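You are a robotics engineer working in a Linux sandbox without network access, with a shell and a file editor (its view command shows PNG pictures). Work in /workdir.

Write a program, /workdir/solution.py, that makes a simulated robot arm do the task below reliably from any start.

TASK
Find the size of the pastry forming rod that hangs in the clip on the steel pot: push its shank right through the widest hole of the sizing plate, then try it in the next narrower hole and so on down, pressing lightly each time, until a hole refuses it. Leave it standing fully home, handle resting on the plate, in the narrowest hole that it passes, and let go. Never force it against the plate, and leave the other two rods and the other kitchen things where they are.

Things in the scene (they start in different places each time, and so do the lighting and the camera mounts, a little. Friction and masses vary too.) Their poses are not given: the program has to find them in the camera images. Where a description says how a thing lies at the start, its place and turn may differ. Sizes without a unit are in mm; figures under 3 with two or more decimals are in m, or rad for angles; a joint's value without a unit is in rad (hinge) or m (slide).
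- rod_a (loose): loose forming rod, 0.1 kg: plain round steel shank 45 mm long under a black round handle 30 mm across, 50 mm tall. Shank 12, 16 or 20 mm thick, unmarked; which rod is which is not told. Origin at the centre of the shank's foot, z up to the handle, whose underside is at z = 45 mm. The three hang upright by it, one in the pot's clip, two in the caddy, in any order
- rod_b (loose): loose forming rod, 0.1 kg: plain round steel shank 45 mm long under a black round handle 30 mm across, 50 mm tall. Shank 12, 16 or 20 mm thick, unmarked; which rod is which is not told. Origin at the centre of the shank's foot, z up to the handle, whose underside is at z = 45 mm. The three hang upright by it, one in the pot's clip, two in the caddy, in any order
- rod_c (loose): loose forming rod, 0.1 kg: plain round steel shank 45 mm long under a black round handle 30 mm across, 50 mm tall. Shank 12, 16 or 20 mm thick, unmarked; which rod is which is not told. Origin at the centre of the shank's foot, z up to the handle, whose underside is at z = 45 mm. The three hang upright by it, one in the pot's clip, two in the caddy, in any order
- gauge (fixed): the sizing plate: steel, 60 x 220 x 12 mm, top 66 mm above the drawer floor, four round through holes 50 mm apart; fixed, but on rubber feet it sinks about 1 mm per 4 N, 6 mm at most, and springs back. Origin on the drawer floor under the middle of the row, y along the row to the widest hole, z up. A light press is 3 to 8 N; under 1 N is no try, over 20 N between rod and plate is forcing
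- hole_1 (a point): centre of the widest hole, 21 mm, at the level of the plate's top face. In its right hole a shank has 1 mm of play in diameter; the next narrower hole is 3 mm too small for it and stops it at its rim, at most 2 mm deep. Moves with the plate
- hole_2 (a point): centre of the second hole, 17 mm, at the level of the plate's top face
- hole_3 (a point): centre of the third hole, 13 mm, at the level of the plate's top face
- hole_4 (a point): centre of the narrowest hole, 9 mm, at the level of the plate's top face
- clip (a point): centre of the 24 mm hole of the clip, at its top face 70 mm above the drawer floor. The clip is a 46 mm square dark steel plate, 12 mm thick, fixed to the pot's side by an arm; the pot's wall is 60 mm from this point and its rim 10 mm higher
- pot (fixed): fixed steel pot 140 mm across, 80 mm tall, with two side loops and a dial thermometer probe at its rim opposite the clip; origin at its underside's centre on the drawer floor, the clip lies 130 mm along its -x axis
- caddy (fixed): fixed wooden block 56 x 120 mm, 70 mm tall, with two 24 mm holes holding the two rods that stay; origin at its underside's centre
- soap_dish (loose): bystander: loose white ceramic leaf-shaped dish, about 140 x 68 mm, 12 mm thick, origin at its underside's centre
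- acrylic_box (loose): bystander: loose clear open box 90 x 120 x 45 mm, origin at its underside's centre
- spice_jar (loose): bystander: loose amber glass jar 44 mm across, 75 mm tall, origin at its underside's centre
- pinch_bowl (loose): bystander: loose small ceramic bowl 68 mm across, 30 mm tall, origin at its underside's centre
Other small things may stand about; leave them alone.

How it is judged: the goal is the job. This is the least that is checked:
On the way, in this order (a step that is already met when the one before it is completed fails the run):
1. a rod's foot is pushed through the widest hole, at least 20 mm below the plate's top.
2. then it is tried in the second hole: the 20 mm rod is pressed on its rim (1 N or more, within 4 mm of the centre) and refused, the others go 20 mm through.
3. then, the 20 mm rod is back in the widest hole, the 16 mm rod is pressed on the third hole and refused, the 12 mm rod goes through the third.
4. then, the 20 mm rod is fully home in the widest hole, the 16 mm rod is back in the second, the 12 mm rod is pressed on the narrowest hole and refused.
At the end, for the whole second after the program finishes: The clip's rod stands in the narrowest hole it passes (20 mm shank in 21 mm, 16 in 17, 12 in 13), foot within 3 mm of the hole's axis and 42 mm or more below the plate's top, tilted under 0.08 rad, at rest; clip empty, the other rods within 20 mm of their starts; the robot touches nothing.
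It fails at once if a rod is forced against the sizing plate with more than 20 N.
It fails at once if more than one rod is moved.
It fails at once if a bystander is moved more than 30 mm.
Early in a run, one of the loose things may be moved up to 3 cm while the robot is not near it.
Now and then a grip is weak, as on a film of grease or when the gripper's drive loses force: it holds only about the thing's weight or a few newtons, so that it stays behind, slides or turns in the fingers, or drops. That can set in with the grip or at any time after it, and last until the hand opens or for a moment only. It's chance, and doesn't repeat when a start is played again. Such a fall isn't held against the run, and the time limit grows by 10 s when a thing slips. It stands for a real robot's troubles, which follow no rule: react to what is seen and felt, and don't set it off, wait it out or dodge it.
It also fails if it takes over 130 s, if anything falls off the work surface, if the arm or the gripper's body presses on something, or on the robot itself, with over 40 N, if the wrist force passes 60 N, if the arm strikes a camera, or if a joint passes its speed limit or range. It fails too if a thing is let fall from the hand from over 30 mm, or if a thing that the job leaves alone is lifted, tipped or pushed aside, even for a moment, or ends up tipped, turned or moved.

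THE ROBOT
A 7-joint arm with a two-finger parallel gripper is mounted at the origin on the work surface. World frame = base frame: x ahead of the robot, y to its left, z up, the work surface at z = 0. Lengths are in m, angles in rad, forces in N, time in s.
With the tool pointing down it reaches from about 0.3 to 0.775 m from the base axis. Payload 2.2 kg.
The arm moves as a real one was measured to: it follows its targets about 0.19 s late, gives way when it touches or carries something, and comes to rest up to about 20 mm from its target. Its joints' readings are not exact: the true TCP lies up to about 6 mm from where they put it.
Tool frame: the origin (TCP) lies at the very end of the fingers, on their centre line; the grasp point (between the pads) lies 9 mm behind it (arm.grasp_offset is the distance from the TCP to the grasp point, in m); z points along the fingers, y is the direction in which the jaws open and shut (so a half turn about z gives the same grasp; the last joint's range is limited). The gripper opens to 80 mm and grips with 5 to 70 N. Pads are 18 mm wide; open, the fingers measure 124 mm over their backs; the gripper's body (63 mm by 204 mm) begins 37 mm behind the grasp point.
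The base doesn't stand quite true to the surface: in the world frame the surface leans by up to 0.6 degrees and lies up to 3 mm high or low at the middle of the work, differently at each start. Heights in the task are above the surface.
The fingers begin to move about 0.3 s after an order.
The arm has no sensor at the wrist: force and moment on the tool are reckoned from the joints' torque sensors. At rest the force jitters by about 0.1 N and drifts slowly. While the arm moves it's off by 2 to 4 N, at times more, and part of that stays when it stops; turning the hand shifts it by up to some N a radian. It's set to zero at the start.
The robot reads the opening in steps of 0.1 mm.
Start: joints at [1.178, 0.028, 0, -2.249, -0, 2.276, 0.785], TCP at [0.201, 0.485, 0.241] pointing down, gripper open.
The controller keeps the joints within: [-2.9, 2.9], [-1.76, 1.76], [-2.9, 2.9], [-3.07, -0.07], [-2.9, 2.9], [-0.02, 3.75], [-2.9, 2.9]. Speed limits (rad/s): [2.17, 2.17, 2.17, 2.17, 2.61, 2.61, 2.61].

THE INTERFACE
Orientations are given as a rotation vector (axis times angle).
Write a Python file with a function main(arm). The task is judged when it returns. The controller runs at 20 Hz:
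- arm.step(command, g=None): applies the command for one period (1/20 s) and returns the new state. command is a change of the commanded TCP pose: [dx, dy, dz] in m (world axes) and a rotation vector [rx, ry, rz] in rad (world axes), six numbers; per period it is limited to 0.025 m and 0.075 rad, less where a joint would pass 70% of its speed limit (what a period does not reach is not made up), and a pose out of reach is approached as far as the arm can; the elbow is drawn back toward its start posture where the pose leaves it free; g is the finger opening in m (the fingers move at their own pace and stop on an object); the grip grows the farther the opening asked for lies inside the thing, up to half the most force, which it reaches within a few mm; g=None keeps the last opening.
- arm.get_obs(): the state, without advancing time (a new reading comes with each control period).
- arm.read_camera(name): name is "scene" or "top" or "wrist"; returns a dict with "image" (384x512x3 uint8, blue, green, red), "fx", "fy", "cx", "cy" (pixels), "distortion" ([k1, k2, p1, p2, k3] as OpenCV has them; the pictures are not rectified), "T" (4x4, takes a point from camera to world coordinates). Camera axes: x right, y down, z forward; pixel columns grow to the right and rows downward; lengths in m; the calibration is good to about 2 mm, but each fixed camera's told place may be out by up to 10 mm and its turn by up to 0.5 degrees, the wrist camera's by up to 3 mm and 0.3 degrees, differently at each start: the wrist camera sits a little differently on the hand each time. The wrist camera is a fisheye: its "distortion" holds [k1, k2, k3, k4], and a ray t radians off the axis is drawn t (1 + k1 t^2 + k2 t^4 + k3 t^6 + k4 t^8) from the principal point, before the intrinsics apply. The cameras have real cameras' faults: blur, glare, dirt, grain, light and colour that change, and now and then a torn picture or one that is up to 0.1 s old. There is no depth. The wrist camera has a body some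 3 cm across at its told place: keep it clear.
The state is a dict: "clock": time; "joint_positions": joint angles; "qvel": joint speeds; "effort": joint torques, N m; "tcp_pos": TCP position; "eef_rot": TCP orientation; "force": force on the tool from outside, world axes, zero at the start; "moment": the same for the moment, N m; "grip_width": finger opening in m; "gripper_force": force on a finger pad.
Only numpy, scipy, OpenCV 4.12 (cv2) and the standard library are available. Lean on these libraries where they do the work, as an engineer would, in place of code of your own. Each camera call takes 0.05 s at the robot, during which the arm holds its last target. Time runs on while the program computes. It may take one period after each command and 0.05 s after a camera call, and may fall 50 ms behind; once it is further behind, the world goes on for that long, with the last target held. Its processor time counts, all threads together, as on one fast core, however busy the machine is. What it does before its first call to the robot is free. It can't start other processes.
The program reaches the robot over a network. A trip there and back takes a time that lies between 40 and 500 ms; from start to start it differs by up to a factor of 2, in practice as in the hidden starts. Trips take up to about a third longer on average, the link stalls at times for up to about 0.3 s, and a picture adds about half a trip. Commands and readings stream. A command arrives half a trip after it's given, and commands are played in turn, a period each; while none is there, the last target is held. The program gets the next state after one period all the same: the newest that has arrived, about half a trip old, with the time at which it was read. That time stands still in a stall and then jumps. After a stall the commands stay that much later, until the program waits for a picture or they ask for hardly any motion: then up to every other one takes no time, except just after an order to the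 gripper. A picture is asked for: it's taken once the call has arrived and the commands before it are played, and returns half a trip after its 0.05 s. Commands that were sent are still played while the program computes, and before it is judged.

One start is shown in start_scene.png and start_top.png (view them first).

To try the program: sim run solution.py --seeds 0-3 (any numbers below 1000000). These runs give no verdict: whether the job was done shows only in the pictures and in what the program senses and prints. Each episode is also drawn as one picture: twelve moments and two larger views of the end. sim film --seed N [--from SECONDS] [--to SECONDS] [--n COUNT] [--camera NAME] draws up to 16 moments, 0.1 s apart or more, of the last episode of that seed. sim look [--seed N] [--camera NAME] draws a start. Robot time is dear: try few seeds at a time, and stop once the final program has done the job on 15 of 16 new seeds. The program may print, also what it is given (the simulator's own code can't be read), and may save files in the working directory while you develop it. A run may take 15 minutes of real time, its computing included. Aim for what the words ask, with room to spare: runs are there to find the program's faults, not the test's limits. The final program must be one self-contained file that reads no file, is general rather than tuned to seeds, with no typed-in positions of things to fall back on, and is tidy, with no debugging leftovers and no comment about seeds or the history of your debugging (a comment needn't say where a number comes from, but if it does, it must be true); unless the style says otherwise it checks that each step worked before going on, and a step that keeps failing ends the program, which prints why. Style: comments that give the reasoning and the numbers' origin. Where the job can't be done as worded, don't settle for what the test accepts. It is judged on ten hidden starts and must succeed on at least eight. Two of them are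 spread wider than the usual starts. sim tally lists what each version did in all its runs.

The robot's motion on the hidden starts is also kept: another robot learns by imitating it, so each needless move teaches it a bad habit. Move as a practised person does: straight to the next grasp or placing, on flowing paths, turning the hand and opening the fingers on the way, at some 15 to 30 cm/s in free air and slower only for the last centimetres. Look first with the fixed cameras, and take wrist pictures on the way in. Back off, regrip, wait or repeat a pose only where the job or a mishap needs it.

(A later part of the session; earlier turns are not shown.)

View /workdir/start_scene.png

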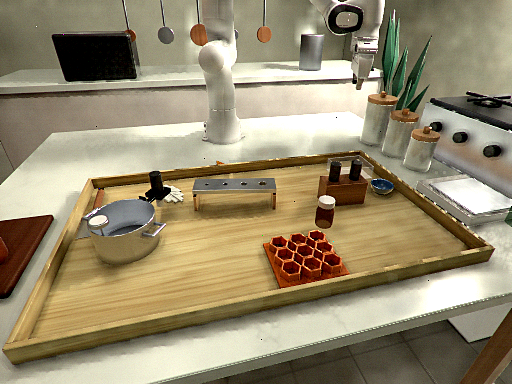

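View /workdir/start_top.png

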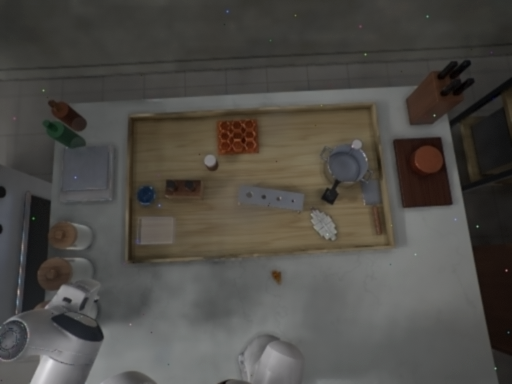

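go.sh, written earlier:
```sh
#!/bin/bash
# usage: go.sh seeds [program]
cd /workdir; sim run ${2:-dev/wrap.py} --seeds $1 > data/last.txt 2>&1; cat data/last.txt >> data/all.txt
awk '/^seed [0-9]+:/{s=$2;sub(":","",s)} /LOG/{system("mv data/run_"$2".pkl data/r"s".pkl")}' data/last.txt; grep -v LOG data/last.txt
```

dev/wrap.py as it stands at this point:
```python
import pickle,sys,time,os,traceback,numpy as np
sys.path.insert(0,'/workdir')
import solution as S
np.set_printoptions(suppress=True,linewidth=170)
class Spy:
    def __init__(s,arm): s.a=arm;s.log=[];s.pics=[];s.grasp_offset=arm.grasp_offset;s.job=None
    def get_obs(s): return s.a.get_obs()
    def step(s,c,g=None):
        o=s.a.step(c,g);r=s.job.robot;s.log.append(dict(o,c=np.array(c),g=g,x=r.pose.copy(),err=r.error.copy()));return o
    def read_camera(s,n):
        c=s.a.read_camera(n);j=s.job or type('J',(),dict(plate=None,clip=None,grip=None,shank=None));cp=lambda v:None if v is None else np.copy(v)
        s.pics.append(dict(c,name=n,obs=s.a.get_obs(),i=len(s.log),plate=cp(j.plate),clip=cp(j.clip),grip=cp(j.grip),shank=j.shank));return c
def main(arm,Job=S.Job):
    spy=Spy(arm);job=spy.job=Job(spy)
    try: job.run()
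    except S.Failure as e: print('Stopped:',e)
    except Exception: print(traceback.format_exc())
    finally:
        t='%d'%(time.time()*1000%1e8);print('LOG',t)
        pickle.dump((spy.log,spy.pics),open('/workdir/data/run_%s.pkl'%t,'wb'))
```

Create /workdir/solution.py:
```python
"""Size the forming rod from the pot's clip by trying it in the holes of the sizing plate.

The top camera gives the rough places of plate and clip. The wrist camera then measures the
rod in the clip, the rod in the hand and, just above each hole, the plate. Rod and hole are
seen by the same camera, so its mounting error and the joints' reading errors cancel. The
shank's width in the picture only tells a miss from a refusal: every hole is tried in turn.

Poses are 6-vectors (x, y, z, yaw, roll, pitch) or 4x4 matrices, in m and rad. Frames:
  plate  middle of the top face, x along the row to the widest hole
  clip   middle of the top face, x towards the pot
  rod    middle of the handle's underside (the shoulder), z up the handle
  hand   at the TCP, z up the fingers to the wrist, x towards the camera, y along the jaws
"""
import itertools
from collections import deque

import cv2
import numpy as np
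from scipy.spatial.transform import Rotation

DT = 0.05
UP = np.array([0.0, 0.0, 1.0])
WORLD = np.eye(4)

# Sizes from the task's description.
HOLE_D = (0.021, 0.017, 0.013, 0.009)
HOLE_AT = (0.075, 0.025, -0.025, -0.075)
SHANK_D = (0.020, 0.016, 0.012)
PLATE_L, PLATE_W, PLATE_T, PLATE_H = 0.220, 0.060, 0.012, 0.066
HANDLE_R, HANDLE_H, SHANK_H = 0.015, 0.050, 0.045
CLIP_W, CLIP_T, CLIP_H, CLIP_TO_POT = 0.046, 0.012, 0.070, 0.130
POT_R, POT_H = 0.070, 0.080
FOOT = np.array([0.0, 0.0, -SHANK_H])  # in the rod's frame
PAD = np.array([0.0, 0.0, 0.009])  # grasp point, in the hand's frame

# The drawer floor's thickness: the wrist camera finds the plate's top about 75 mm up.
# It only starts the searches; the heights that are used are measured.
FLOOR_Z = 0.009


class Failure(Exception):
    """A step keeps failing; the text says which."""


class RodLost(Exception):
    """The rod is neither in the fingers nor where it was put."""


class RodMoved(Exception):
    """The rod has slid or turned in the fingers since it was measured."""


# ---------------------------------------------------------------------------- geometry

def unit(angle):
    return np.array([np.cos(angle), np.sin(angle), 0.0])


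def matrix(pose):
    T = np.eye(4)
    T[:3, :3] = Rotation.from_euler("xyz", [pose[4], pose[5], pose[3]]).as_matrix()
    T[:3, 3] = pose[:3]
    return T


def vector(T):
    roll, pitch, yaw = Rotation.from_matrix(T[:3, :3]).as_euler("xyz")
    return np.r_[T[:3, 3], yaw, roll, pitch]


def place(T, points):
    return points @ T[:3, :3].T + T[:3, 3]


def local(T, points):
    return (points - T[:3, 3]) @ T[:3, :3]


def twist(A, B):
    """Shift and rotation vector, in world axes, that take pose A to pose B."""
    turn = Rotation.from_matrix(B[:3, :3] @ A[:3, :3].T)
    return np.r_[B[:3, 3] - A[:3, 3], turn.as_rotvec()]


def span(half, step):
    return np.arange(-half, half + step / 2, step)


def flat_distance(a, b):
    return np.linalg.norm((a - b)[..., :2], axis=-1)


def outward_yaw(axis, point):
    """Of the two hand yaws along an axis, the one with the camera away from the base.

    That one keeps the last joint near the middle of its range.
    """
    outward = np.arctan2(point[1], point[0])
    return outward + (axis - outward + np.pi / 2) % np.pi - np.pi / 2


# ---------------------------------------------------------------------------- outlines
# A model is a function from the camera's place in a thing's frame ("eye") to the points
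# and tangents of the edges that can be seen from there.

def join(edges):
    return np.vstack([e[0] for e in edges]), np.vstack([e[1] for e in edges])


def only(edges, keep):
    return edges[0][keep], edges[1][keep]


def line(a, b, n):
    return np.linspace(a, b, n), np.tile((b - a) / np.linalg.norm(b - a), (n, 1))


def circle(radius, centre, n):
    angles = np.arange(n) * 2 * np.pi / n
    out = np.c_[np.cos(angles), np.sin(angles), np.zeros(n)]
    return centre + radius * out, np.cross(UP, out)


def slab(length, width, thickness, eye, step):
    """A slab's silhouette: where a side faces the camera, that is its lower edge."""
    edges = []
    for k in range(4):
        out = unit(k * np.pi / 2)
        across, side = (width, length) if k % 2 else (length, width)
        middle = out * across / 2 - UP * thickness * (eye @ out > across / 2)
        along = np.cross(UP, out) * (side / 2 - 0.003)
        edges.append(line(middle - along, middle + along, int(side / step)))
    return join(edges)


def cylinder(radius, end, other_end, eye, n):
    """A cylinder's two flanks, and the part of the rim at one end that faces the camera."""
    bearing = np.arctan2(eye[1], eye[0])
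    half = np.arccos(radius / max(np.hypot(eye[0], eye[1]), radius))
    flanks = [radius * unit(bearing + s * half) for s in (-1, 1)]
    rim = circle(radius, UP * end, 32)
    return join([line(p + UP * end, p + UP * other_end, n) for p in flanks]
                + [only(rim, rim[0][:, :2] @ eye[:2] > radius ** 2)])


def hidden(points, eye, radius, bottom, top):
    """Which points an upright cylinder hides from a camera above them."""
    ray = eye - points
    nearest = -np.sum(points[:, :2] * ray[:, :2], 1) / np.sum(ray[:, :2] ** 2, 1)
    t = np.clip(nearest, np.maximum((bottom - points[:, 2]) / ray[:, 2], 0),
                (top - points[:, 2]) / ray[:, 2])
    return np.linalg.norm((points + t[:, None] * ray)[:, :2], axis=1) < radius


def hole_edges(_eye):
    return join([circle(d / 2, np.array([x, 0, 0]), int(d * 2200))
                 for d, x in zip(HOLE_D, HOLE_AT)])


def plate_edges(eye):
    return join([slab(PLATE_L, PLATE_W, PLATE_T, eye, 0.007), hole_edges(eye)])


def handle_edges(eye):
    return join([cylinder(HANDLE_R, 0, HANDLE_H, eye, 14), circle(HANDLE_R, UP * HANDLE_H, 36)])


def shoulder_edges(eye):
    """The 120 degrees of the handle's lower rim that are nearest to the camera."""
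    rim = circle(HANDLE_R, np.zeros(3), 72)
    return only(rim, rim[0][:, :2] @ eye[:2] > 0.5 * HANDLE_R * np.hypot(eye[0], eye[1]))


def clip_edges(eye):
    """The clip's square, less the place where its arm joins, with the handle on top."""
    square = slab(CLIP_W, CLIP_W, CLIP_T, eye, 0.003)
    points = square[0]
    on_arm = (points[:, 0] > 0.022) & (abs(points[:, 1]) < 0.012)
    covered = hidden(points, eye, HANDLE_R + 0.002, 0, HANDLE_H)
    return join([only(square, ~on_arm & ~covered), handle_edges(eye)])


def held_rod_edges(diameter):
    def edges(eye):
        shank = cylinder(diameter / 2, -SHANK_H, -0.02, eye, 16)
        covered = hidden(shank[0], eye, HANDLE_R + 0.001, 0, HANDLE_H)
        return join([only(shank, ~covered), handle_edges(eye)])
    return edges


def lying_rod_edges(diameter):
    def edges(eye):
        return join([cylinder(HANDLE_R, HANDLE_H, HANDLE_H / 2, eye, 7),
                     cylinder(HANDLE_R, 0, HANDLE_H / 2, eye, 7),
                     cylinder(diameter / 2, -SHANK_H, -0.005, eye, 14)])
    return edges


# ---------------------------------------------------------------------------- pictures

EDGE = 10.0  # an edge this steep (levels a pixel) counts half, so grain counts for little
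HAND_ROW = 304  # below this row the wrist camera sees only the gripper's body
FIXED, FREE = 1e-4, 1.0  # prior spreads that pin a pose coordinate or leave it to the picture
# Share of a model's points that must lie on an edge. True fits gave 0.36 and more in
# trials, fits to a rod that was not there 0.24 and less.
GOOD_FIT = 0.3


class Picture:
    """One camera picture, and the fitting of edge models to it.

    Edges are used because they stay put, while colours change with light and glare.
    """

    def __init__(self, shot, fisheye):
        self.T = shot["T"]
        self.focal = np.array([shot["fx"], shot["fy"]])
        self.centre = np.array([shot["cx"], shot["cy"]])
        self.distortion = np.asarray(shot["distortion"])
        self.fisheye = fisheye
        self.image = cv2.GaussianBlur(shot["image"].astype(np.float32), (0, 0), 0.7)
        self.hand = None  # the hand's pose when a wrist picture was taken
        self.blocker = None  # (pose, shank diameter) of a rod that hides what is behind it
        self._directions = None

    def project(self, points):
        """Pixels of world points. The top camera's told distortion is purely radial."""
        p = local(self.T, points)
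        r = np.hypot(p[..., 0], p[..., 1]) + 1e-12
        if self.fisheye:
            t, terms = np.arctan2(r, p[..., 2]), self.distortion[::-1]
        else:
            t, terms = r / np.maximum(p[..., 2], 1e-3), self.distortion[[4, 1, 0]]
        scale = t * np.polyval([*terms, 1], t * t) / r
        return p[..., :2] * scale[..., None] * self.focal + self.centre

    def sample(self, pixels):
        return cv2.remap(self.image, pixels.astype(np.float32), None, cv2.INTER_CUBIC,
                         borderMode=cv2.BORDER_REPLICATE)

    def directions(self):
        """Each pixel's gradient as a vector of twice its angle: 1 long on a clear edge."""
        if self._directions is None:
            blurred = cv2.GaussianBlur(self.image, (0, 0), 1.0)
            gx, gy = (cv2.Sobel(blurred, -1, *d, scale=1 / 8) for d in ((1, 0), (0, 1)))
            xx, xy, yy = (cv2.transform(g, np.ones((1, 3))) for g in (gx * gx, gx * gy, gy * gy))
            strength = xx + yy + (EDGE / 2) ** 2
            self._directions = np.dstack([(xx - yy) / strength, 2 * xy / strength])
        return self._directions

    def outline(self, model, pose, base):
        """A model's visible points, their pixels, edge directions and d(pixel)/d(pose)."""
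        T = base @ matrix(pose)
        points, tangents = model(local(T, self.T[:3, 3]))
        pixels = self.project(place(T, points))
        rows, columns = self.image.shape[:2]
        last = (columns - 5, HAND_ROW if self.fisheye else rows - 5)
        keep = np.all((pixels > 4) & (pixels < last), axis=1)
        if self.blocker is not None:
            rod, shank = self.blocker
            at, eye = local(rod, place(T, points)), local(rod, self.T[:3, 3])
            keep &= ~hidden(at, eye, HANDLE_R + 0.002, 0, HANDLE_H)
            keep &= ~hidden(at, eye, shank / 2 + 0.002, -SHANK_H, 0)
        points, tangents, pixels = points[keep], tangents[keep], pixels[keep]
        along = self.project(place(T, points + 1e-4 * tangents)) - pixels
        along /= np.linalg.norm(along, axis=1, keepdims=True)
        nudged = np.array([place(base @ matrix(pose + 1e-5 * e), points) for e in np.eye(6)])
        return points, pixels, along, np.moveaxis(self.project(nudged) - pixels, 0, -1) / 1e-5

    def match(self, candidates, along):
        """For each candidate set of pixels, how well edges there run the way they should."""
        found = cv2.remap(self.directions(), candidates.astype(np.float32), None, cv2.INTER_NEAREST)
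        wanted = np.c_[along[:, 1] ** 2 - along[:, 0] ** 2, -2 * along[:, 0] * along[:, 1]]
        return found.reshape(len(found), -1) @ wanted.ravel().astype(np.float32) / len(along)

    def search(self, model, pose, grids, base=WORLD):
        """The best pose, and its score, on a grid of changes to the leading coordinates."""
        _, pixels, along, jacobian = self.outline(model, pose, base)
        if len(pixels) < 10:
            return pose, 0.0
        steps = np.array(list(itertools.product(*grids)), np.float32)
        moves = steps @ jacobian.reshape(-1, 6).T[:len(grids)].astype(np.float32)
        score = self.match(moves.reshape(len(steps), -1, 2) + pixels.astype(np.float32), along)
        return pose + np.r_[steps[score.argmax()], np.zeros(6 - len(grids))], score.max()

    def nearest_edges(self, pixels, along, normal, reach):
        """Sub-pixel distance from each point to the strongest edge near it, and its weight."""
        s = span(reach + 1, 0.5)
        across = pixels[:, None] + s[:, None] * normal[:, None]
        colour = sum(self.sample(across + k * along[:, None]) for k in (-1, 0, 1)) / 3
        slope = np.linalg.norm(colour[:, 2:] - colour[:, :-2], axis=2)
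        before, here, after, s = slope[:, :-2], slope[:, 1:-1], slope[:, 2:], s[2:-2]
        peak = (here >= before) & (here > after)
        i = np.argmax(peak * here * np.exp(-0.5 * (s / reach) ** 2), axis=1)
        a, b, c = (v[np.arange(len(i)), i] for v in (before, here, after))
        vertex = 0.25 * np.clip((a - c) / np.minimum(a - 2 * b + c, -1e-6), -1, 1)
        return s[i] + vertex, peak.any(axis=1) * b ** 2 / (b ** 2 + EDGE ** 2)

    def fit(self, model, pose, prior, spread, base=WORLD, reaches=(3, 2, 1.5, 1.5)):
        """Pull a model onto the edges within reach (pixels). Returns pose and quality.

        Cauchy weights keep glints, shadows and dirt from dragging the fit.
        """
        belief = np.array(spread) ** -2.0
        for reach in reaches:
            _, pixels, along, jacobian = self.outline(model, pose, base)
            if len(pixels) < 10:
                return pose, 0.0
            normal = along[:, ::-1] * (1, -1)
            offset, weight = self.nearest_edges(pixels, along, normal, reach)
            A = np.einsum("ni,nik->nk", normal, jacobian)
            step = np.zeros(6)
            for _ in range(6):
                w = weight / (1 + ((offset - A @ step) / (reach / 3)) ** 2)
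                step = np.linalg.solve(A.T @ (w[:, None] * A) + np.diag(belief),
                                       A.T @ (w * offset) + belief * (prior - pose))
            pose = pose + step
        return pose, np.mean(weight * (abs(offset - A @ step) < 0.8))


# ---------------------------------------------------------------------------- top camera

CELL = 0.004  # about one pixel of the top camera
MAP_X, MAP_Y = np.meshgrid(np.arange(0.20, 0.88, CELL), np.arange(-0.56, 0.56, CELL), indexing="ij")
MAP_R = np.hypot(MAP_X, MAP_Y)
IN_REACH = (MAP_R > 0.3) & (MAP_R < 0.775)


def plan_view(picture, z):
    """Log colours of the plane at height z; their differences ignore the light's strength."""
    points = np.dstack([MAP_X, MAP_Y, np.full_like(MAP_X, z)])
    return np.log(np.maximum(picture.sample(picture.project(points)), 0) + 8)


def best_cell(score, allowed):
    i = np.unravel_index(np.where(allowed, score, -np.inf).argmax(), score.shape)
    return np.array([MAP_X[i], MAP_Y[i]]), score[i]


def find_plate(grey):
    """Centre, score and axis of the 55 x 15 cell bar that is greyer than all six sides."""
    rows, size = grey.shape
    margin, found = 30, []

    def at(means, u, v):
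        return means[margin + v:size - margin + v, margin + u:size - margin + u]

    for degrees in range(-90, 90, 6):
        M = cv2.getRotationMatrix2D((size / 2, rows / 2), degrees, 1)
        M[1, 2] += (size - rows) / 2
        turned = cv2.warpAffine(grey, M, (size, size), borderMode=cv2.BORDER_REPLICATE)
        half, side, tip, end = (cv2.blur(turned, b) for b in ((27, 13), (27, 3), (5, 13), (3, 13)))
        steps = [at(half, u, 0) - at(side, u, v) for u in (-13, 13) for v in (-10, 10)]
        steps += [at(tip, 24 * s, 0) - at(end, 30 * s, 0) for s in (-1, 1)]
        M[:, 2] -= margin
        # The weakest step counts too, or a strip of bare counter would pass for the plate.
        score = cv2.warpAffine(np.mean(steps, 0) + np.min(steps, 0), M, (size, rows),
                               flags=cv2.WARP_INVERSE_MAP)
        found.append((*best_cell(score, IN_REACH), np.radians(90 - degrees)))
    return max(found, key=lambda f: f[1])


def find_clip(grey, light):
    """Centre, score and yaw of the clip: the darkest spot 130 mm from the pot's grey disc."""
    u, v = np.meshgrid(span(0.1, CELL), span(0.1, CELL), indexing="ij")
    r, bearing = np.hypot(u, v), np.arctan2(v, u)

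    def contrast(image, plus, minus):
        return cv2.filter2D(image, -1, plus / plus.sum() - minus / minus.sum(),
                            borderType=cv2.BORDER_REPLICATE)

    inside, outside = abs(r - (POT_R - 0.017)) < 0.013, abs(r - (POT_R + 0.018)) < 0.012
    sectors = [np.cos(bearing - k * np.pi / 3) > 0.85 for k in range(6)]
    rims = [contrast(grey, s & inside, s & outside) for s in sectors]
    # Judged by its four weakest sectors, only a thing that is round all over scores.
    pot, pot_score = best_cell(np.sort(rims, axis=0)[:4].mean(axis=0), MAP_R > 0.3)
    dark = contrast(light, abs(r - 0.043) < 0.007, r < CLIP_W / 2 + 0.001)
    ring = abs(np.hypot(MAP_X - pot[0], MAP_Y - pot[1]) - CLIP_TO_POT) < 0.02
    clip, clip_score = best_cell(dark, ring)
    return clip, min(pot_score, clip_score), np.arctan2(*(pot - clip)[::-1])


def survey(picture):
    """Poses of plate and clip, good to some 25 mm, or None if either does not show."""
    view = plan_view(picture, FLOOR_Z + PLATE_H)
    grey = view[..., 0] - (view[..., 1] + view[..., 2]) / 2  # steel is bluer than wood
    centre, plate_score, axis = find_plate(grey)
    clip, clip_score, clip_yaw = find_clip(grey, view.mean(axis=2))
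    if min(plate_score, clip_score) < 0.08:  # haze brought them down to 0.2 in trials
        return None
    # The holes' sizes fit only one way round.
    ways = [np.r_[centre, FLOOR_Z + PLATE_H, axis + flip, 0, 0] for flip in (0, np.pi)]
    fits = [picture.fit(plate_edges, p, p, (0.01, 0.01, FIXED, 0.1, FIXED, FIXED), reaches=(2, 1.5))
            for p in ways]
    return max(fits, key=lambda f: f[1])[0], np.r_[clip, FLOOR_Z + CLIP_H, clip_yaw, 0, 0]


def find_fallen(before, now):
    """Where a handle-sized dark spot has newly appeared on the floor, or None."""
    then, light = (plan_view(p, FLOOR_Z + HANDLE_R).mean(axis=2) for p in (before, now))

    def dark_spot(image):
        return cv2.blur(image, (21, 21)) - cv2.blur(image, (7, 7))

    spot, darkness = best_cell(np.minimum(dark_spot(light), dark_spot(light - then)), IN_REACH)
    return spot if darkness > 0.15 else None


# ---------------------------------------------------------------------------- wrist camera

WIDE = span(0.03, 0.002)  # covers the top camera's error
PLAY = span(0.006, 0.001)  # the thinnest shank has 6 mm of play each way in the clip
SLIDES, TURNS = np.meshgrid(span(0.024, 0.0015), span(0.3, 0.02))


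def see_upright_rod(picture, seat):
    """The pose of a rod that stands with its shoulder at a point, or None."""
    expected = np.r_[seat, 0, 0, 0]
    rod, _ = picture.search(handle_edges, expected, [PLAY, PLAY])
    rod, quality = picture.fit(handle_edges, rod, expected,
                               (0.004, 0.004, 3e-4, FIXED, 0.003, 0.003))
    return rod if quality > GOOD_FIT and np.linalg.norm(rod[:3] - seat) < 0.008 else None


def see_clip(picture, guess):
    """The pose of the clip with the rod in it, or None. Its apparent size gives its height."""
    clip, _ = picture.search(clip_edges, guess, [WIDE, WIDE, span(0.006, 0.006), span(0.24, 0.12)])
    clip, quality = picture.fit(clip_edges, clip, guess, (FREE, FREE, 0.005, FREE, 0.003, 0.003))
    return clip if quality > GOOD_FIT else None


def see_plate(picture, guess, wide):
    """The plate's pose, or None. Its outline finds it; the holes alone have the last word."""
    spread = (FREE, FREE, 0.01, FREE, 0.005, 0.005)
    plate = guess
    if wide:
        plate, _ = picture.search(plate_edges, plate,
                                  [WIDE, WIDE, span(0.008, 0.004), span(0.03, 0.03)])
        ways = (plate, plate + [0, 0, 0, np.pi, 0, 0])
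        plate, _ = max((picture.fit(plate_edges, p, p, spread) for p in ways), key=lambda f: f[1])
    level = np.r_[plate[:4], 0, 0]
    plate, _ = picture.fit(plate_edges, plate, level, spread, reaches=(4, 3, 2))
    plate, quality = picture.fit(hole_edges, plate, plate, (0.003, 0.003, 0.003, 0.03, 0.001, 0.005))
    return plate if quality > GOOD_FIT else None


def see_lying_rod(picture, spot, sizes):
    """The pose of a rod that lies with the middle of its handle near a spot, or None."""
    found = []
    for size, yaw in itertools.product(sizes, np.arange(24) * np.pi / 12):
        guess = np.r_[spot - HANDLE_H / 2 * unit(yaw), yaw, 0, np.pi / 2]
        grids = [WIDE, WIDE, [0], span(0.09, 0.09)]
        found.append((*picture.search(lying_rod_edges(size), guess, grids), size))
    rod, _, size = max(found, key=lambda f: f[1])
    rod, quality = picture.fit(lying_rod_edges(size), rod, rod, (0.01, 0.01, 0.002, 0.2, FIXED, 0.05))
    return rod if quality > GOOD_FIT else None


def follow_slip(picture, grip, model):
    """Fit a held rod that may have slid along its axis and turned about the pads."""
    turns = Rotation.from_euler("y", TURNS.ravel()).as_matrix().transpose(0, 2, 1)
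    origins = (grip[:3] + np.outer(SLIDES, UP) - PAD)[:, None] @ turns + PAD
    points, _, along, _ = picture.outline(model, grip, picture.hand)
    moved = points[::2] @ matrix(grip)[:3, :3].T @ turns + origins
    scores = picture.match(picture.project(place(picture.hand, moved)), along[::2])
    # Slips are rare and turns rarer, so they have to explain the picture clearly better.
    unmoved = (abs(SLIDES) < 0.001) & (abs(TURNS) < 0.01)
    best = np.argmax(scores + (0.04 * unmoved - 0.2 * abs(TURNS)).ravel())
    grip = np.r_[origins[best, 0], grip[3:5], grip[5] + TURNS.flat[best]]
    return picture.fit(model, grip, grip, (4e-4, 0.001, 0.003, FIXED, 0.003, 0.015), picture.hand)


def see_held_rod(picture, grip, sizes):
    """The rod's pose in the hand, its shank size, and how far up it slid (None: no slip).

    The picture tells little about distance, so that stays close to what the grasp gave.
    Returns None if the rod does not show.
    """
    grip, _ = picture.search(handle_edges, grip, [[0], span(0.006, 0.0005)], picture.hand)
    fits = [(*follow_slip(picture, grip, held_rod_edges(size)), size) for size in sizes]
    seen, quality, size = max(fits, key=lambda f: f[1])
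    model = held_rod_edges(size)
    shift = place(matrix(seen), FOOT) - place(matrix(grip), FOOT)
    slipped = abs(shift[2]) > 0.003 or abs(shift[0]) > 0.002  # noise reached 1.7 and 0.4 mm
    if slipped:
        grip, quality = follow_slip(picture, seen, model)
    grip, _ = picture.fit(model, grip, grip, (0.002, 0.01, 0.001, FIXED, 0.005, 0.005), picture.hand)
    return (grip, size, shift[2] if slipped else None) if quality > GOOD_FIT else None


def shoulder_height(picture, grip):
    """Apparent height of the held rod's shoulder, or NaN if it is not near its place.

    Over the plate the steel shank hardly shows, but this edge does: any slip shifts it.
    """
    seen, quality = picture.fit(shoulder_edges, grip, grip, (1e-5, 1e-5, 0.01, 1e-5, 1e-5, 1e-5),
                                picture.hand, reaches=(2, 1.5))
    return seen[2] if quality > GOOD_FIT else np.nan


# ---------------------------------------------------------------------------- the arm

# The Franka Panda's link table (a, d, sine of the twist); it reproduces this arm's readings.
LINKS = ((0, 0.333, 0), (0, 0, -1), (0, 0.316, 1), (0.0825, 0, 1), (-0.0825, 0.384, -1),
         (0, 0, 1), (0.088, 0, 1))
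FLIP = np.diag([1.0, -1.0, -1.0, 1.0])  # between the tool frame and the hand frame
LAST_LINK = matrix([0, 0, 0.2192, -np.pi / 4, 0, 0]) @ FLIP
START_JOINTS = np.array([1.178, 0.028, 0, -2.249, 0, 2.276, 0.785])

# Logged moves are explained by springs at the joints and at the flange that pull the arm
# to its target against dry friction. The springs are round values that the logs bear out;
# friction, bias, sag and elbow pull were fitted to them and were alike in the starts tried.
JOINT_SPRING = np.array([40.0, 30, 50, 25, 35, 25, 10])  # N m/rad
FLANGE_SPRING = np.array([400.0, 400, 400, 15, 15, 15])  # N/m, N m/rad
FLANGE_ABOVE_TCP = 0.112
FRICTION = np.array([1.02, 1.2, 0.77, 0.96, 0.82, 0.7, 0.52])  # N m
TORQUE_BIAS = np.array([-0.35, -0.14, 0.38, -0.3, 0.0, -0.4, 0.0])  # N m
HAND_SAG, ROD_WEIGHT = 2.5, 1.0  # N
ELBOW_PULL = 0.04  # how hard joint 3 is drawn back to zero, per period
# Damping (s) and mass (s^2) over stiffness; without this lead a 50 mm hop overshot by 3 mm.
DAMPING, INERTIA = 0.08, 0.012
# Joint travel over which the friction lead builds up, so that noise does not flip it.
REVERSAL = np.array([3, 3, 3, 4, 8, 8, 10]) * 1e-4

WORK_POINT = np.array([0.0, 0.0, -0.069])  # the point steered: where a held rod's foot is
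LAG = range(6, 15)  # periods between a command and the reading that shows it
TURN_SPEED = 0.9  # rad/s; the controller cuts commands at 1.5
RAMP = 0.6  # s to reach full speed


def kinematics(joints):
    """The hand's pose and its Jacobian."""
    T, frames = np.eye(4), []
    for (a, d, s), ct, st in zip(LINKS, np.cos(joints), np.sin(joints)):
        c = 1 - abs(s)
        T = T @ np.array([[ct, -st, 0, a], [st * c, ct * c, -s, -s * d],
                          [st * s, ct * s, c, c * d], [0, 0, 0, 1]])
        frames.append(T)
    T, frames = T @ LAST_LINK, np.array(frames)
    axes = frames[:, :3, 2]
    return T, np.vstack([np.cross(axes, T[:3, 3] - frames[:, :3, 3]).T, axes.T])


def stiffness(T, J):
    F = np.vstack([J[:3] + np.cross(J[3:].T, FLANGE_ABOVE_TCP * T[:3, 2]).T, J[3:]])
    return np.diag(JOINT_SPRING) + F.T @ (FLANGE_SPRING[:, None] * F)


def work_pose(hand):
    return np.r_[place(hand, WORK_POINT), vector(hand)[3:]]


class Drive:
    """Turns wanted hand poses into commands that lead each joint by its friction.

    Left alone, the joints stick until the target is some 3 mm away, and readings come
    over half a second late: feedback alone could not place the rod within its play.
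    """

    def __init__(self):
        self.target = START_JOINTS.copy()  # the controller's own joint target
        self.joints = START_JOINTS.copy()  # where the joints should be
        self.slip = np.zeros(7)  # share of its friction that each joint's spring takes up

    def command(self, goal, velocity, acceleration, load):
        T, J = kinematics(self.joints)
        inverse = np.linalg.pinv(J)
        needed = inverse @ twist(T, goal)
        elbow = np.eye(7)[2] - inverse @ J[:, 2]
        drift = -ELBOW_PULL * self.target[2] * elbow
        elbow /= np.linalg.norm(elbow)
        give = np.linalg.inv(stiffness(T, J))

        def outcome(swing):
            step = needed + np.multiply.outer(swing, elbow)
            slip = np.clip(self.slip + step / REVERSAL, -1, 1)
            return self.joints + step, slip, (FRICTION * slip + TORQUE_BIAS + load * J[2]) @ give

        # The elbow's target is not ours to set: find the swing that agrees with it.
        swings = elbow @ drift + np.r_[-0.03, span(0.006, 5e-5), 0.03]
        joints, _, lead = outcome(swings)
        mismatch = np.maximum.accumulate((joints + lead - self.target - drift) @ elbow)
        self.joints, self.slip, lead = outcome(np.interp(0, mismatch, swings))
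        self.joints += inverse @ twist(kinematics(self.joints)[0], goal)

        wanted = kinematics(self.joints + lead)[0]
        wanted[:3, 3] += DAMPING * velocity + INERTIA * acceleration
        change = twist(kinematics(self.target)[0], wanted)
        self.target = self.target + drift
        for _ in range(3):
            T, J = kinematics(self.target)
            self.target += np.linalg.pinv(J) @ twist(T, wanted)
        return change

    def came_to_rest(self, hand):
        """Adopt a resting pose as far as friction can hold it; returns the pose adopted."""
        T, J = kinematics(self.joints)
        K = stiffness(T, J)
        slip = np.clip(self.slip - K @ np.linalg.pinv(J) @ twist(T, hand) / FRICTION, -1, 1)
        self.joints = self.joints - np.linalg.solve(K, FRICTION * (slip - self.slip))
        self.slip = slip
        return kinematics(self.joints)[0]


class Robot:
    """Plays smooth moves of the work point. Moves that overlap in time add up to one curve."""

    def __init__(self, arm):
        self.arm = arm
        self.obs = arm.get_obs()
        self.drive = Drive()
        self.pose = work_pose(kinematics(START_JOINTS)[0])
        self.goal = self.pose.copy()  # the pose once all planned moves are played
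        self.moves = []
        self.step = np.zeros(6)
        self.error = np.zeros(3)  # offset of the real arm from the model
        self.trimming = False
        self.sent = deque(maxlen=LAG.stop)
        self.opening = None
        self.holding = False
        # Taken at rest, so that picture and joint readings surely belong together.
        self.mount = np.linalg.inv(self.hand) @ arm.read_camera("wrist")["T"]

    @property
    def hand(self):
        T = np.eye(4)
        T[:3, :3] = Rotation.from_rotvec(self.obs["eef_rot"]).as_matrix()
        T[:3, 3] = self.obs["tcp_pos"]
        return T @ FLIP

    def goal_of(self, point):
        """Where a point of the hand's frame will be once all planned moves are played."""
        return place(matrix(self.goal), point - WORK_POINT)

    def plan(self, change, seconds, after=0.0):
        """Add a move of the leading pose coordinates, with soft start and stop."""
        change = np.r_[change, np.zeros(6 - len(change))]
        t = (np.arange(max(round(seconds / DT), 1)) + 0.5) * DT
        ramp = np.minimum(np.minimum(t, t[::-1]) / min(seconds / 2, RAMP), 1)
        speed = np.sin(ramp * np.pi / 2) ** 2
        shares = np.r_[np.zeros(round(after / DT)), speed / speed.sum()]
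        self.moves.append(deque(np.outer(shares, change)))
        self.goal = self.goal + change

    def turn(self, angles, seconds, after=0.0):
        """Add a turn to (yaw, roll, pitch); it takes longer if it would be too fast."""
        change = np.array(angles) - self.goal[3:]
        needed = np.linalg.norm(change) / TURN_SPEED
        self.plan(np.r_[0, 0, 0, change], max(seconds, needed + min(needed, RAMP)), after)

    def brake(self):
        """Drop the planned moves and fade the speed out."""
        fade = np.outer(np.linspace(1, 0, 8)[1:], self.step)
        self.moves = [deque(fade)]
        self.goal = self.pose + fade.sum(axis=0)
        self.trimming = False

    def tick(self):
        """Play one period."""
        step = sum((m.popleft() for m in self.moves), np.zeros(6))
        acceleration = (step - self.step)[:3] / DT ** 2
        self.pose, self.step = self.pose + step, step
        self.moves = [m for m in self.moves if m]
        wanted = matrix(self.pose)
        wanted[:3, 3] -= self.error + wanted[:3, :3] @ WORK_POINT
        load = HAND_SAG + ROD_WEIGHT * self.holding
        command = self.drive.command(wanted, step[:3] / DT, acceleration, load)
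        self.obs = self.arm.step(command, self.opening)
        self.sent.appendleft(place(wanted, WORK_POINT))
        if self.trimming:
            # The lag varies, so the reading is set against the nearest point that it can
            # answer to. Only the sideways part is fed back: downwards there is contact.
            news = place(self.hand, WORK_POINT) - np.array(self.sent)[LAG] - self.error
            self.error[:2] += 0.25 * news[np.linalg.norm(news, axis=1).argmin(), :2]
        if self.holding and self.obs["grip_width"] < 2 * HANDLE_R - 0.005:
            self.holding = False
            self.brake()
            raise RodLost

    def run(self, hold=0.0):
        while self.moves:
            self.tick()
        for _ in range(round(hold / DT)):
            self.tick()

    def look(self):
        """Finish the planned moves, take a wrist picture, and go on from where the arm is."""
        self.run(hold=0.2)  # the arm follows 0.19 s late
        picture = Picture(self.arm.read_camera("wrist"), fisheye=True)
        picture.hand = picture.T @ np.linalg.inv(self.mount)
        self.obs = self.arm.get_obs()
        rest = self.hand
        rest[:3, 3] -= self.error
        rest = self.drive.came_to_rest(rest)
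        self.sent.extendleft([place(rest, WORK_POINT)] * self.sent.maxlen)
        self.error = place(self.hand, WORK_POINT) - self.sent[0]
        rest[:3, 3] += self.error
        self.pose = work_pose(rest)
        self.goal = self.pose.copy()
        return picture


# ---------------------------------------------------------------------------- the job

# Fingertips above the rod's shoulder: the pads lie fully on the handle, the camera sees the
# foot past it, and with the rod home the gripper's body is 16 mm above the caddy's rods.
GRIP_HEIGHT = 0.024
OPEN, SHUT = 0.056, 0.020  # 13 mm clear of the handle on each side; far enough in for 35 N
TRAVEL_SPEED = 0.28
KEEP_OUT = 0.34  # paths bow out to this distance from the base
LOOK_HEIGHT = HANDLE_H + 0.035  # fingertips above a standing rod's shoulder, to look at it

# Heights of the foot above the plate: in transit (6 mm above the caddy's rods), between
# holes, for the last picture, and the lowest allowed before the rod is lined up.
CARRY, HOP, HOVER, GATE = 0.060, 0.022, 0.011, 0.003
# Depths asked of the foot. HOME lies 9 mm past the shoulder, for a press of about 5 N.
THROUGH, HOME = 0.035, SHANK_H + 0.009
PASSED = 0.020
# The arm gives about 0.5 N a mm. Readings come too late to stop on force, so the command's
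# lead over the rod is capped instead: 6 N on a rim, 12 N should it jam inside a hole.
PRESS_LEAD, SLIDE_LEAD = 0.012, 0.024
# The real foot less the fitted one, in the hand's frame: the mean of twelve trials that
# felt for a hole's walls (scatter 0.4 to 0.5 mm).
FOOT_BIAS = np.array([0.0018, -0.0002, 0.0])
# A hole takes its shank within about 1.2 mm, as measured, so steps of 1 mm leave no gaps.
RETRIES = 0.001 * np.array([(0, 0), (-1, 0), (1, 0), (0, 1), (0, -1),
                            (-2, 0), (2, 0), (0, 2), (0, -2)])

PINCH_AT = 0.039  # a fallen rod is taken this far up its handle, above its centre of mass
PAD_SPRING = 22000.0  # N/m of opening asked for, measured on the handle
# The hand's underside in its own frame: the body, and the backs of the open fingers.
UNDERSIDE = np.array([(x, y, 0.046) for x in span(0.032, 0.016) for y in span(0.102, 0.012)]
                     + [(x, y, 0.0) for x in (-0.009, 0.009) for y in (-0.045, 0.045)])


def travel_time(way):
    """At least 1 s: quicker moves set the arm swinging."""
    return max(np.linalg.norm(way) / TRAVEL_SPEED + RAMP, 1.0)


class Job:
    def __init__(self, arm):
        self.arm = arm
        self.robot = Robot(arm)
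        self.first_view = None
        self.plate = self.clip = None
        self.shank = None  # diameter, as seen
        self.grip = None  # the rod's pose in the hand
        self.shoulder = None  # its shoulder's apparent height; None until it is measured
        self.just_measured = False
        self.slips = 0  # since the last grasp
        self.offset = np.zeros(2)  # the aiming correction that last got it into a hole
        self.passed = 0  # holes passed so far
        self.unproven = False  # the last pass might still turn out to have been a slip
        self.refused = False

    def say(self, text):
        print(f"{self.robot.obs['clock']:5.1f} s  {text}")

    def hole(self, index):
        return place(matrix(self.plate), np.array([HOLE_AT[index], 0, 0]))

    def foot(self):
        return place(self.robot.hand, place(matrix(self.grip), FOOT) + FOOT_BIAS)

    def foot_goal(self):
        return self.robot.goal_of(place(matrix(self.grip), FOOT) + FOOT_BIAS)

    def sizes(self):
        return [self.shank] if self.shank else SHANK_D

    def hand_yaw(self):
        """Jaws along the row, which shows the camera all four holes. Kept from the grasp on."""
        return outward_yaw(self.plate[3] + np.pi / 2, self.plate)

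    # ------------------------------------------------------------------ taking the rod

    def first_look(self):
        for _ in range(3):
            self.first_view = Picture(self.arm.read_camera("top"), fisheye=False)
            found = survey(self.first_view)
            if found:
                self.plate, self.clip = found
                return
        raise Failure("the top camera does not show the plate and the pot's clip")

    def travel(self, tcp):
        """Plan the open hand's way to a point: any rise comes first, any descent last."""
        robot = self.robot
        robot.opening = OPEN
        start = robot.goal[:2]
        way = tcp + WORK_POINT - robot.goal[:3]
        seconds = travel_time(way[:2])
        wait = RAMP if way[2] > 0.02 else 0.0
        robot.plan(way[:2], seconds, after=wait)
        robot.turn((self.hand_yaw(), 0, 0), seconds, after=wait)
        if wait:
            robot.plan(UP * way[2], travel_time(way[2]))
        else:
            robot.plan(UP * way[2], 1.4, after=max(seconds - 1.4, 0))
        middle = start + way[:2] / 2
        bow = middle * (KEEP_OUT / np.linalg.norm(middle) - 1)
        if np.linalg.norm(middle) < KEEP_OUT:
            robot.plan(bow, seconds / 2, after=wait)
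            robot.plan(-bow, seconds / 2, after=wait + seconds / 2)

    def look_in_clip(self, tries):
        """Go to the clip and return the pose of the rod in it, or None."""
        self.travel(self.clip[:3] + UP * LOOK_HEIGHT)
        for _ in range(tries):
            picture = self.robot.look()
            clip = see_clip(picture, self.clip)
            rod = None if clip is None else see_upright_rod(picture, clip[:3])
            if rod is not None:
                # Most of the top camera's error is the same at the plate.
                self.plate[:2] += clip[:2] - self.clip[:2]
                self.clip = clip
                return rod
        return None

    def close(self):
        """Shut the fingers on the handle. An empty grasp shows as RodLost a moment later."""
        robot = self.robot
        robot.opening = SHUT
        for _ in range(40):
            robot.tick()
            if robot.obs["grip_width"] < 2 * HANDLE_R + 0.001:
                break
        robot.holding = True
        self.shoulder, self.slips, self.offset = None, 0, np.zeros(2)

    def grasp(self, rod):
        """Take an upright rod from above."""
        robot = self.robot
        robot.turn((self.hand_yaw(), 0, 0), 0.6)
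        way = rod[:3] + UP * GRIP_HEIGHT - robot.goal_of(np.zeros(3))
        robot.plan(way[:2], 0.6)
        robot.plan(UP * way[2], 1.0, after=0.1)
        for _ in range(15):  # ordered now, the fingers meet the handle just after arrival
            robot.tick()
        self.close()
        upright = matrix(np.r_[rod[:3], robot.pose[3], 0, 0])
        self.grip = vector(np.linalg.inv(robot.hand) @ upright)

    def inspect(self):
        """Carry the rod towards the widest hole, and measure it and the plate on the way.

        The picture is taken just beside the plate, where the shank shows against wood.
        """
        robot = self.robot
        view = self.plate[:3] + UP * CARRY - 0.035 * unit(self.hand_yaw()) + 0.03 * unit(self.plate[3])
        # After 0.7 s of this rise the foot is well out of the clip or a hole.
        robot.plan(UP * (view - self.foot_goal())[2], 1.2)
        robot.turn((self.hand_yaw(), 0, 0), 1.0, after=0.7)
        way = view - self.foot_goal()
        robot.plan(way, travel_time(way), after=0.7)
        for _ in range(3):
            picture = robot.look()
            seen = see_held_rod(picture, self.grip, self.sizes())
            if seen is None:
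                continue
            self.grip, self.shank, slide = seen
            self.shoulder = shoulder_height(picture, self.grip)
            if slide is not None:
                self.say(f"the rod has slipped in the fingers: {slide * 1e3:+.0f} mm, "
                         f"{self.grip[5]:+.2f} rad")
                self.slips += 1
                if slide > 0.008 and self.unproven:
                    self.passed -= 1  # the hand went down, but perhaps the rod did not
            self.unproven, self.just_measured = False, True
            if self.update_plate(picture, wide=True):
                return
        raise Failure("the wrist camera does not show both the rod and the plate")

    def update_plate(self, picture, wide):
        picture.blocker = picture.hand @ matrix(self.grip), self.shank
        plate = see_plate(picture, self.plate, wide)
        if plate is not None:
            self.plate = plate
        return plate is not None

    # ------------------------------------------------------------------ trying the holes

    def hover_over(self, index):
        """Plan one arc from where the rod is to just above a hole, the rod upright."""
        robot = self.robot
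        way = self.hole(index) - self.foot_goal()
        far = np.linalg.norm(way[:2]) > 0.01
        rise = max(way[2] + (HOP if far else HOVER + 0.002), 0)
        wait = 0.0
        if rise:
            lift = 0.5 + 7 * rise
            robot.plan(UP * rise, lift)
            wait = 0.6 * lift  # by then the foot is above the plate
        seconds = travel_time(way[:2]) if far else 0.4
        lean = self.grip[5] if abs(self.grip[5]) > 0.02 else 0.0
        robot.turn((self.hand_yaw(), 0, -lean), seconds, after=wait)
        way = self.hole(index) + UP * HOVER - self.foot_goal()
        robot.plan(way[:2], seconds, after=wait)
        robot.plan(UP * way[2], seconds - 0.1, after=wait + 0.3)

    def line_up(self, index):
        """Bring the rod over a hole, check that it has not slipped, and measure the hole.

        The joints' reading error changes by up to 1 mm from one hole to the next, so each
        hole gets its own picture.
        """
        self.hover_over(index)
        for attempt in range(4):
            picture = self.robot.look()
            change = shoulder_height(picture, self.grip) - self.shoulder
            # Without a slip the shoulder repeats within 0.4 mm.
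            if abs(change) > 0.001 or (np.isnan(change) and not self.just_measured):
                raise RodMoved
            if self.update_plate(picture, wide=attempt > 0):
                foot, hole = self.foot(), self.hole(index)
                if foot[2] - hole[2] > GATE + 0.002 and flat_distance(foot, hole) < 0.012:
                    self.unproven = self.just_measured = False
                    return
                self.hover_over(index)
        raise Failure(f"cannot bring the rod over hole {index + 1}")

    def lower_into(self, index, offset, depth):
        """Lower the rod until it is through or is stopped. Returns its depth and the force."""
        robot = self.robot
        hole = self.hole(index) + robot.hand[:3, :2] @ offset
        way = hole - self.foot_goal()
        robot.plan(way[:2], 0.35)
        robot.trimming = True
        play = HOLE_D[index] - self.shank
        tolerance = max(0.0006, 0.3 * abs(play))
        unloaded = robot.obs["force"][2]
        speed, aligned, depths = 0.0, False, []

        def stalled(periods):
            return len(depths) > periods and depths[-1] - depths[-periods] < 0.001

        for period in range(240):
            reached, asked = (hole - self.foot())[2], (hole - self.foot_goal())[2]
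            force = robot.obs["force"][2] - unloaded
            if aligned:
                depths.append(reached)
            else:
                under_way = reached > way[2] + 0.0015  # earlier readings predate the move
                aligned = (under_way and flat_distance(self.foot(), hole) < tolerance) or period > 70
            if reached > -0.001:
                robot.trimming = False  # from here the hole guides the rod
            if depth <= THROUGH and reached > PASSED and speed < 0.01:
                break
            # A shank that should fit gets longer to settle into the hole's mouth.
            patience = 12 if play > 0 and reached < PASSED else 6
            if (force > 3.5 and stalled(patience)) or stalled(30):
                break
            # Under load, plate and arm give way, which also reads as depth.
            inside = reached > 0.005 + max(force, 0) / 2000
            if not aligned:
                limit, top_speed = -GATE, 0.011
            elif inside:
                limit, top_speed = min(depth, reached + SLIDE_LEAD), 0.04
            else:
                limit, top_speed = reached + PRESS_LEAD, 0.016
            speed = np.clip((limit - asked) / (3 * DT), 0, min(top_speed, speed + 0.2 * DT))
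            robot.plan(-UP * speed * DT, DT)
            robot.tick()
        robot.brake()
        self.say(f"{HOLE_D[index] * 1e3:.0f} mm hole: {reached * 1e3:.0f} mm deep at {force:.1f} N")
        return reached, force

    def try_next_hole(self):
        """Try the next narrower hole. One that looks wide enough is not given up at once."""
        index = self.passed
        should_fit = HOLE_D[index] > self.shank
        for offset in self.offset + (RETRIES if should_fit else RETRIES[:1]):
            self.line_up(index)
            reached, force = self.lower_into(index, offset, THROUGH)
            if reached > PASSED:
                break
        else:
            if index == 0:
                raise Failure("the rod does not go into the widest hole")
            self.refused = force > 2  # else nothing was felt, and the try is made again
            return
        if not should_fit:
            self.line_up(index)  # raises RodMoved if the rod only slid up in the fingers
            if index == len(SHANK_D):
                raise Failure("the rod seems to pass the narrowest hole")
            self.shank = SHANK_D[index]
        self.passed, self.unproven, self.offset = index + 1, True, offset

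    def seat(self, index):
        """Leave the rod home in a hole. Returns its pose as seen after letting go."""
        robot = self.robot
        # A rod that has slid up is let go a little early, to keep the fingers off the plate.
        short = 2 * np.clip(self.grip[2] + GRIP_HEIGHT - 0.004, 0, 0.009)
        for offset in self.offset + RETRIES:
            self.line_up(index)
            reached, force = self.lower_into(index, offset, HOME - short)
            if reached > 0.025 and (force > 2 or short):
                break
        else:
            raise Failure(f"the rod does not go home in hole {index + 1}")
        robot.holding, robot.opening = False, OPEN
        # Most of the press comes off in the time the fingers need to start.
        robot.plan(UP * 0.7 * (self.foot() - self.foot_goal())[2], 0.35)
        robot.run()
        self.travel(self.hole(index) + UP * LOOK_HEIGHT)
        for _ in range(3):
            rod = see_upright_rod(robot.look(), self.hole(index))
            if rod is not None:
                return rod
        raise RodLost

    # ------------------------------------------------------------------ mishaps

    def needs_regrip(self):
        return self.slips > 1 or abs(self.grip[2] + GRIP_HEIGHT) > 0.008 or abs(self.grip[5]) > 0.05

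    def recover(self):
        """Find a lost rod, in the clip, in or on a hole or else on the floor, and retake it."""
        self.say("the rod has left the fingers")
        lost_at = place(self.robot.hand, WORK_POINT)
        if flat_distance(lost_at, self.clip[:3]) < 0.06:
            rod = self.look_in_clip(tries=2)
            if rod is not None:
                return self.grasp(rod)
        holes = sorted(map(self.hole, range(4)), key=lambda hole: flat_distance(hole, lost_at))
        if flat_distance(holes[0], lost_at) < 0.06:
            self.travel(holes[0] + UP * (LOOK_HEIGHT + 0.035))  # clears a rod on the rim
            picture = self.robot.look()
            for hole, lift in itertools.product(holes[:2], (0, SHANK_H)):
                rod = see_upright_rod(picture, hole + UP * lift)
                if rod is not None:
                    return self.grasp(rod)
        return self.pick_up(self.locate_fallen())

    def locate_fallen(self):
        """Clear the top camera's view as at the start, see what is new, and look closely."""
        robot = self.robot
        self.travel(kinematics(START_JOINTS)[0][:3, 3])
        robot.run(hold=0.2)
        spot = find_fallen(self.first_view, Picture(self.arm.read_camera("top"), fisheye=False))
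        if spot is None:
            raise Failure("the rod has fallen out of sight or out of reach")
        spot = np.r_[spot, self.plate[2] - PLATE_H + HANDLE_R]
        # With the camera straight above the spot, neither plate nor pot is in the way.
        self.travel(spot + UP * 0.14 - robot.mount[0, 3] * unit(self.hand_yaw()))
        for _ in range(2):
            rod = see_lying_rod(robot.look(), spot, self.sizes())
            if rod is not None:
                return rod
        raise Failure("the wrist camera does not show the fallen rod lying on the floor")

    def is_clear(self, points):
        """Whether points stay 3 mm from the plate and from the pot with its loops and clip."""
        floor = self.plate[2] - PLATE_H
        x, y, z = local(matrix(self.plate), points).T
        plate = (abs(x) < PLATE_L / 2 + 0.003) & (abs(y) < PLATE_W / 2 + 0.003) & (z < 0.003)
        x, y, _ = (local(matrix(self.clip), points) - [CLIP_TO_POT, 0, 0]).T
        pot = np.hypot(x, y) < POT_R + 0.003
        loops = (abs(x) < 0.025) & (abs(y) < POT_R + 0.03)  # sized from the pictures
        clip = (abs(y) < CLIP_W / 2 + 0.003) & (x < 0) & (x > -CLIP_TO_POT - CLIP_W / 2 - 0.003)
        return not np.any(plate | ((pot | loops | clip) & (points[:, 2] < floor + POT_H + 0.003)))

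    def pick_up(self, rod):
        """Pinch a lying rod near its top, lift it, and let it swing upright in the fingers."""
        robot = self.robot
        pinch = place(matrix(rod), UP * PINCH_AT)
        yaw = outward_yaw(rod[3], pinch)
        # Leaning the hand about the rod's axis lifts its body over a thing beside it.
        for roll in (0, 0.2, -0.2, 0.35, -0.35, 0.5, -0.5):
            if self.is_clear(place(matrix(np.r_[pinch, yaw, roll, 0]), UNDERSIDE - PAD)):
                break
        else:
            raise Failure("the fallen rod lies too near the plate or the pot to be gripped")
        robot.turn((yaw, roll, 0), 1.2)
        robot.plan((pinch - robot.goal_of(PAD))[:2], 1.2)
        robot.run(hold=0.3)
        unloaded = robot.obs["force"][2]
        robot.plan(pinch - robot.goal_of(PAD), 3.0)  # slowly: not all things about are mapped
        while robot.moves:
            robot.tick()
            if robot.obs["force"][2] - unloaded > 8:
                robot.brake()
                robot.plan(UP * 0.1, 1.2)
                robot.run()
                raise Failure("something blocks the way to the fallen rod")
        self.close()
        # Hanging upright, the foot will be 4 mm above the floor, which catches it if it slides.
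        robot.turn((yaw, 0, 0), 1.4)
        robot.plan(pinch + UP * (PINCH_AT + SHANK_H + 0.004 - HANDLE_R) - robot.goal_of(PAD), 1.4)
        robot.run()
        # In trials the rod began to swing at 3 N on the pads and hung upright below 1 N.
        robot.opening = robot.obs["grip_width"]
        for _ in range(10):
            robot.run(hold=0.8)
            if robot.obs["gripper_force"] < 1.0:
                break
            robot.opening += 0.7 * (robot.obs["gripper_force"] - 0.6) / PAD_SPRING
        robot.opening = SHUT
        robot.run(hold=0.5)
        self.grip = np.r_[PAD - UP * PINCH_AT, 0, 0, 0]
        self.slips = 2  # this grip is only good for standing the rod in the widest hole

    # ------------------------------------------------------------------ the whole job

    def run(self):
        self.first_look()
        rod = self.look_in_clip(tries=3)
        if rod is None:
            raise Failure("the wrist camera does not show the rod in the clip")
        self.grasp(rod)
        for _ in range(30):
            try:
                if not self.robot.holding:
                    self.recover()
                elif self.shoulder is None:
                    self.inspect()
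                elif self.needs_regrip() and not (self.refused and self.passed == 1):
                    self.grasp(self.seat(0))  # the widest hole is the easiest place to park it
                elif not self.refused:
                    self.try_next_hole()
                else:
                    self.seat(self.passed - 1)
                    self.say(f"done: the {SHANK_D[self.passed - 1] * 1e3:.0f} mm rod stands in "
                             f"the {HOLE_D[self.passed - 1] * 1e3:.0f} mm hole")
                    return
            except RodMoved:
                self.shoulder = None
            except RodLost:
                self.robot.holding = False
        raise Failure("the rod keeps slipping")


def main(arm):
    try:
        Job(arm).run()
    except Failure as reason:
        print(f"Stopped: {reason}")
```

```bash
cd /workdir; python3 - <<'E'
w=open('dev/wrap.py').read()
w=w.replace("class Spy:","""def _spy(name,fmt):
    f=getattr(S,name)
    def g(*a,**k):
        r=f(*a,**k);print('       ',name,fmt(r));return r
    setattr(S,name,g)
_r=lambda r:None if r is None else np.round(r,4)
_spy('see_held_rod',lambda r:r and (r[0].round(4),r[1],r[2]));_spy('see_lying_rod',_r);_spy('find_fallen',_r)
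class Spy:""")
open('dev/wrap.py','w').write(w)
E
echo '[["inspect",1,22,12,0.04]]' > dev/inj.json;  dev/go.sh 19-21 dev/inj.py | grep -v -e printed
```

```text
Existing file was successfully overwritten at /workdir/solution.py
```

```text
seed 19: ran (22.81 s, 0.45 s of it while the program computed)
  peaks (forces smoothed over 0.04 s; joint_speed as a share of its limit): {'wrist_N': 2.22, 'joint_speed': 0.36}
    INJECT inspect 1 22 12
     10.5 s  the rod has left the fingers
            find_fallen [ 0.516 -0.084]
            see_lying_rod [ 0.515  -0.1266  0.0239  1.5902 -0.      1.6239]
    Stopped: the fallen rod lies too near the plate or the pot to be gripped
seed 20: ran (19.85 s, 0.5 s of it while the program computed)
  peaks (forces smoothed over 0.04 s; joint_speed as a share of its limit): {'wrist_N': 1.97, 'joint_speed': 0.4}
    INJECT inspect 1 22 12
     10.3 s  the rod has left the fingers
            find_fallen [ 0.636 -0.204]
            see_lying_rod [ 0.6299 -0.2268  0.0227  1.2853  0.      1.5962]
    Stopped: the fallen rod lies too near the plate or the pot to be gripped
seed 21: ran (22.1 s, 0.58 s of it while the program computed)
  peaks (forces smoothed over 0.04 s; joint_speed as a share of its limit): {'wrist_N': 1.95, 'joint_speed': 0.31}
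    INJECT inspect 1 22 12
     10.3 s  the rod has left the fingers
            find_fallen [0.536 0.044]
            see_lying_rod [ 0.5282 -0.0033  0.0247  1.3773 -0.      1.5889]
    Stopped: the fallen rod lies too near the plate or the pot to be gripped
seed 19 drawn, picture: /workdir/pics/film_67_19.png
seed 20 drawn, picture: /workdir/pics/film_67_20.png
seed 21 drawn, picture: /workdir/pics/film_67_21.png
3 run
```

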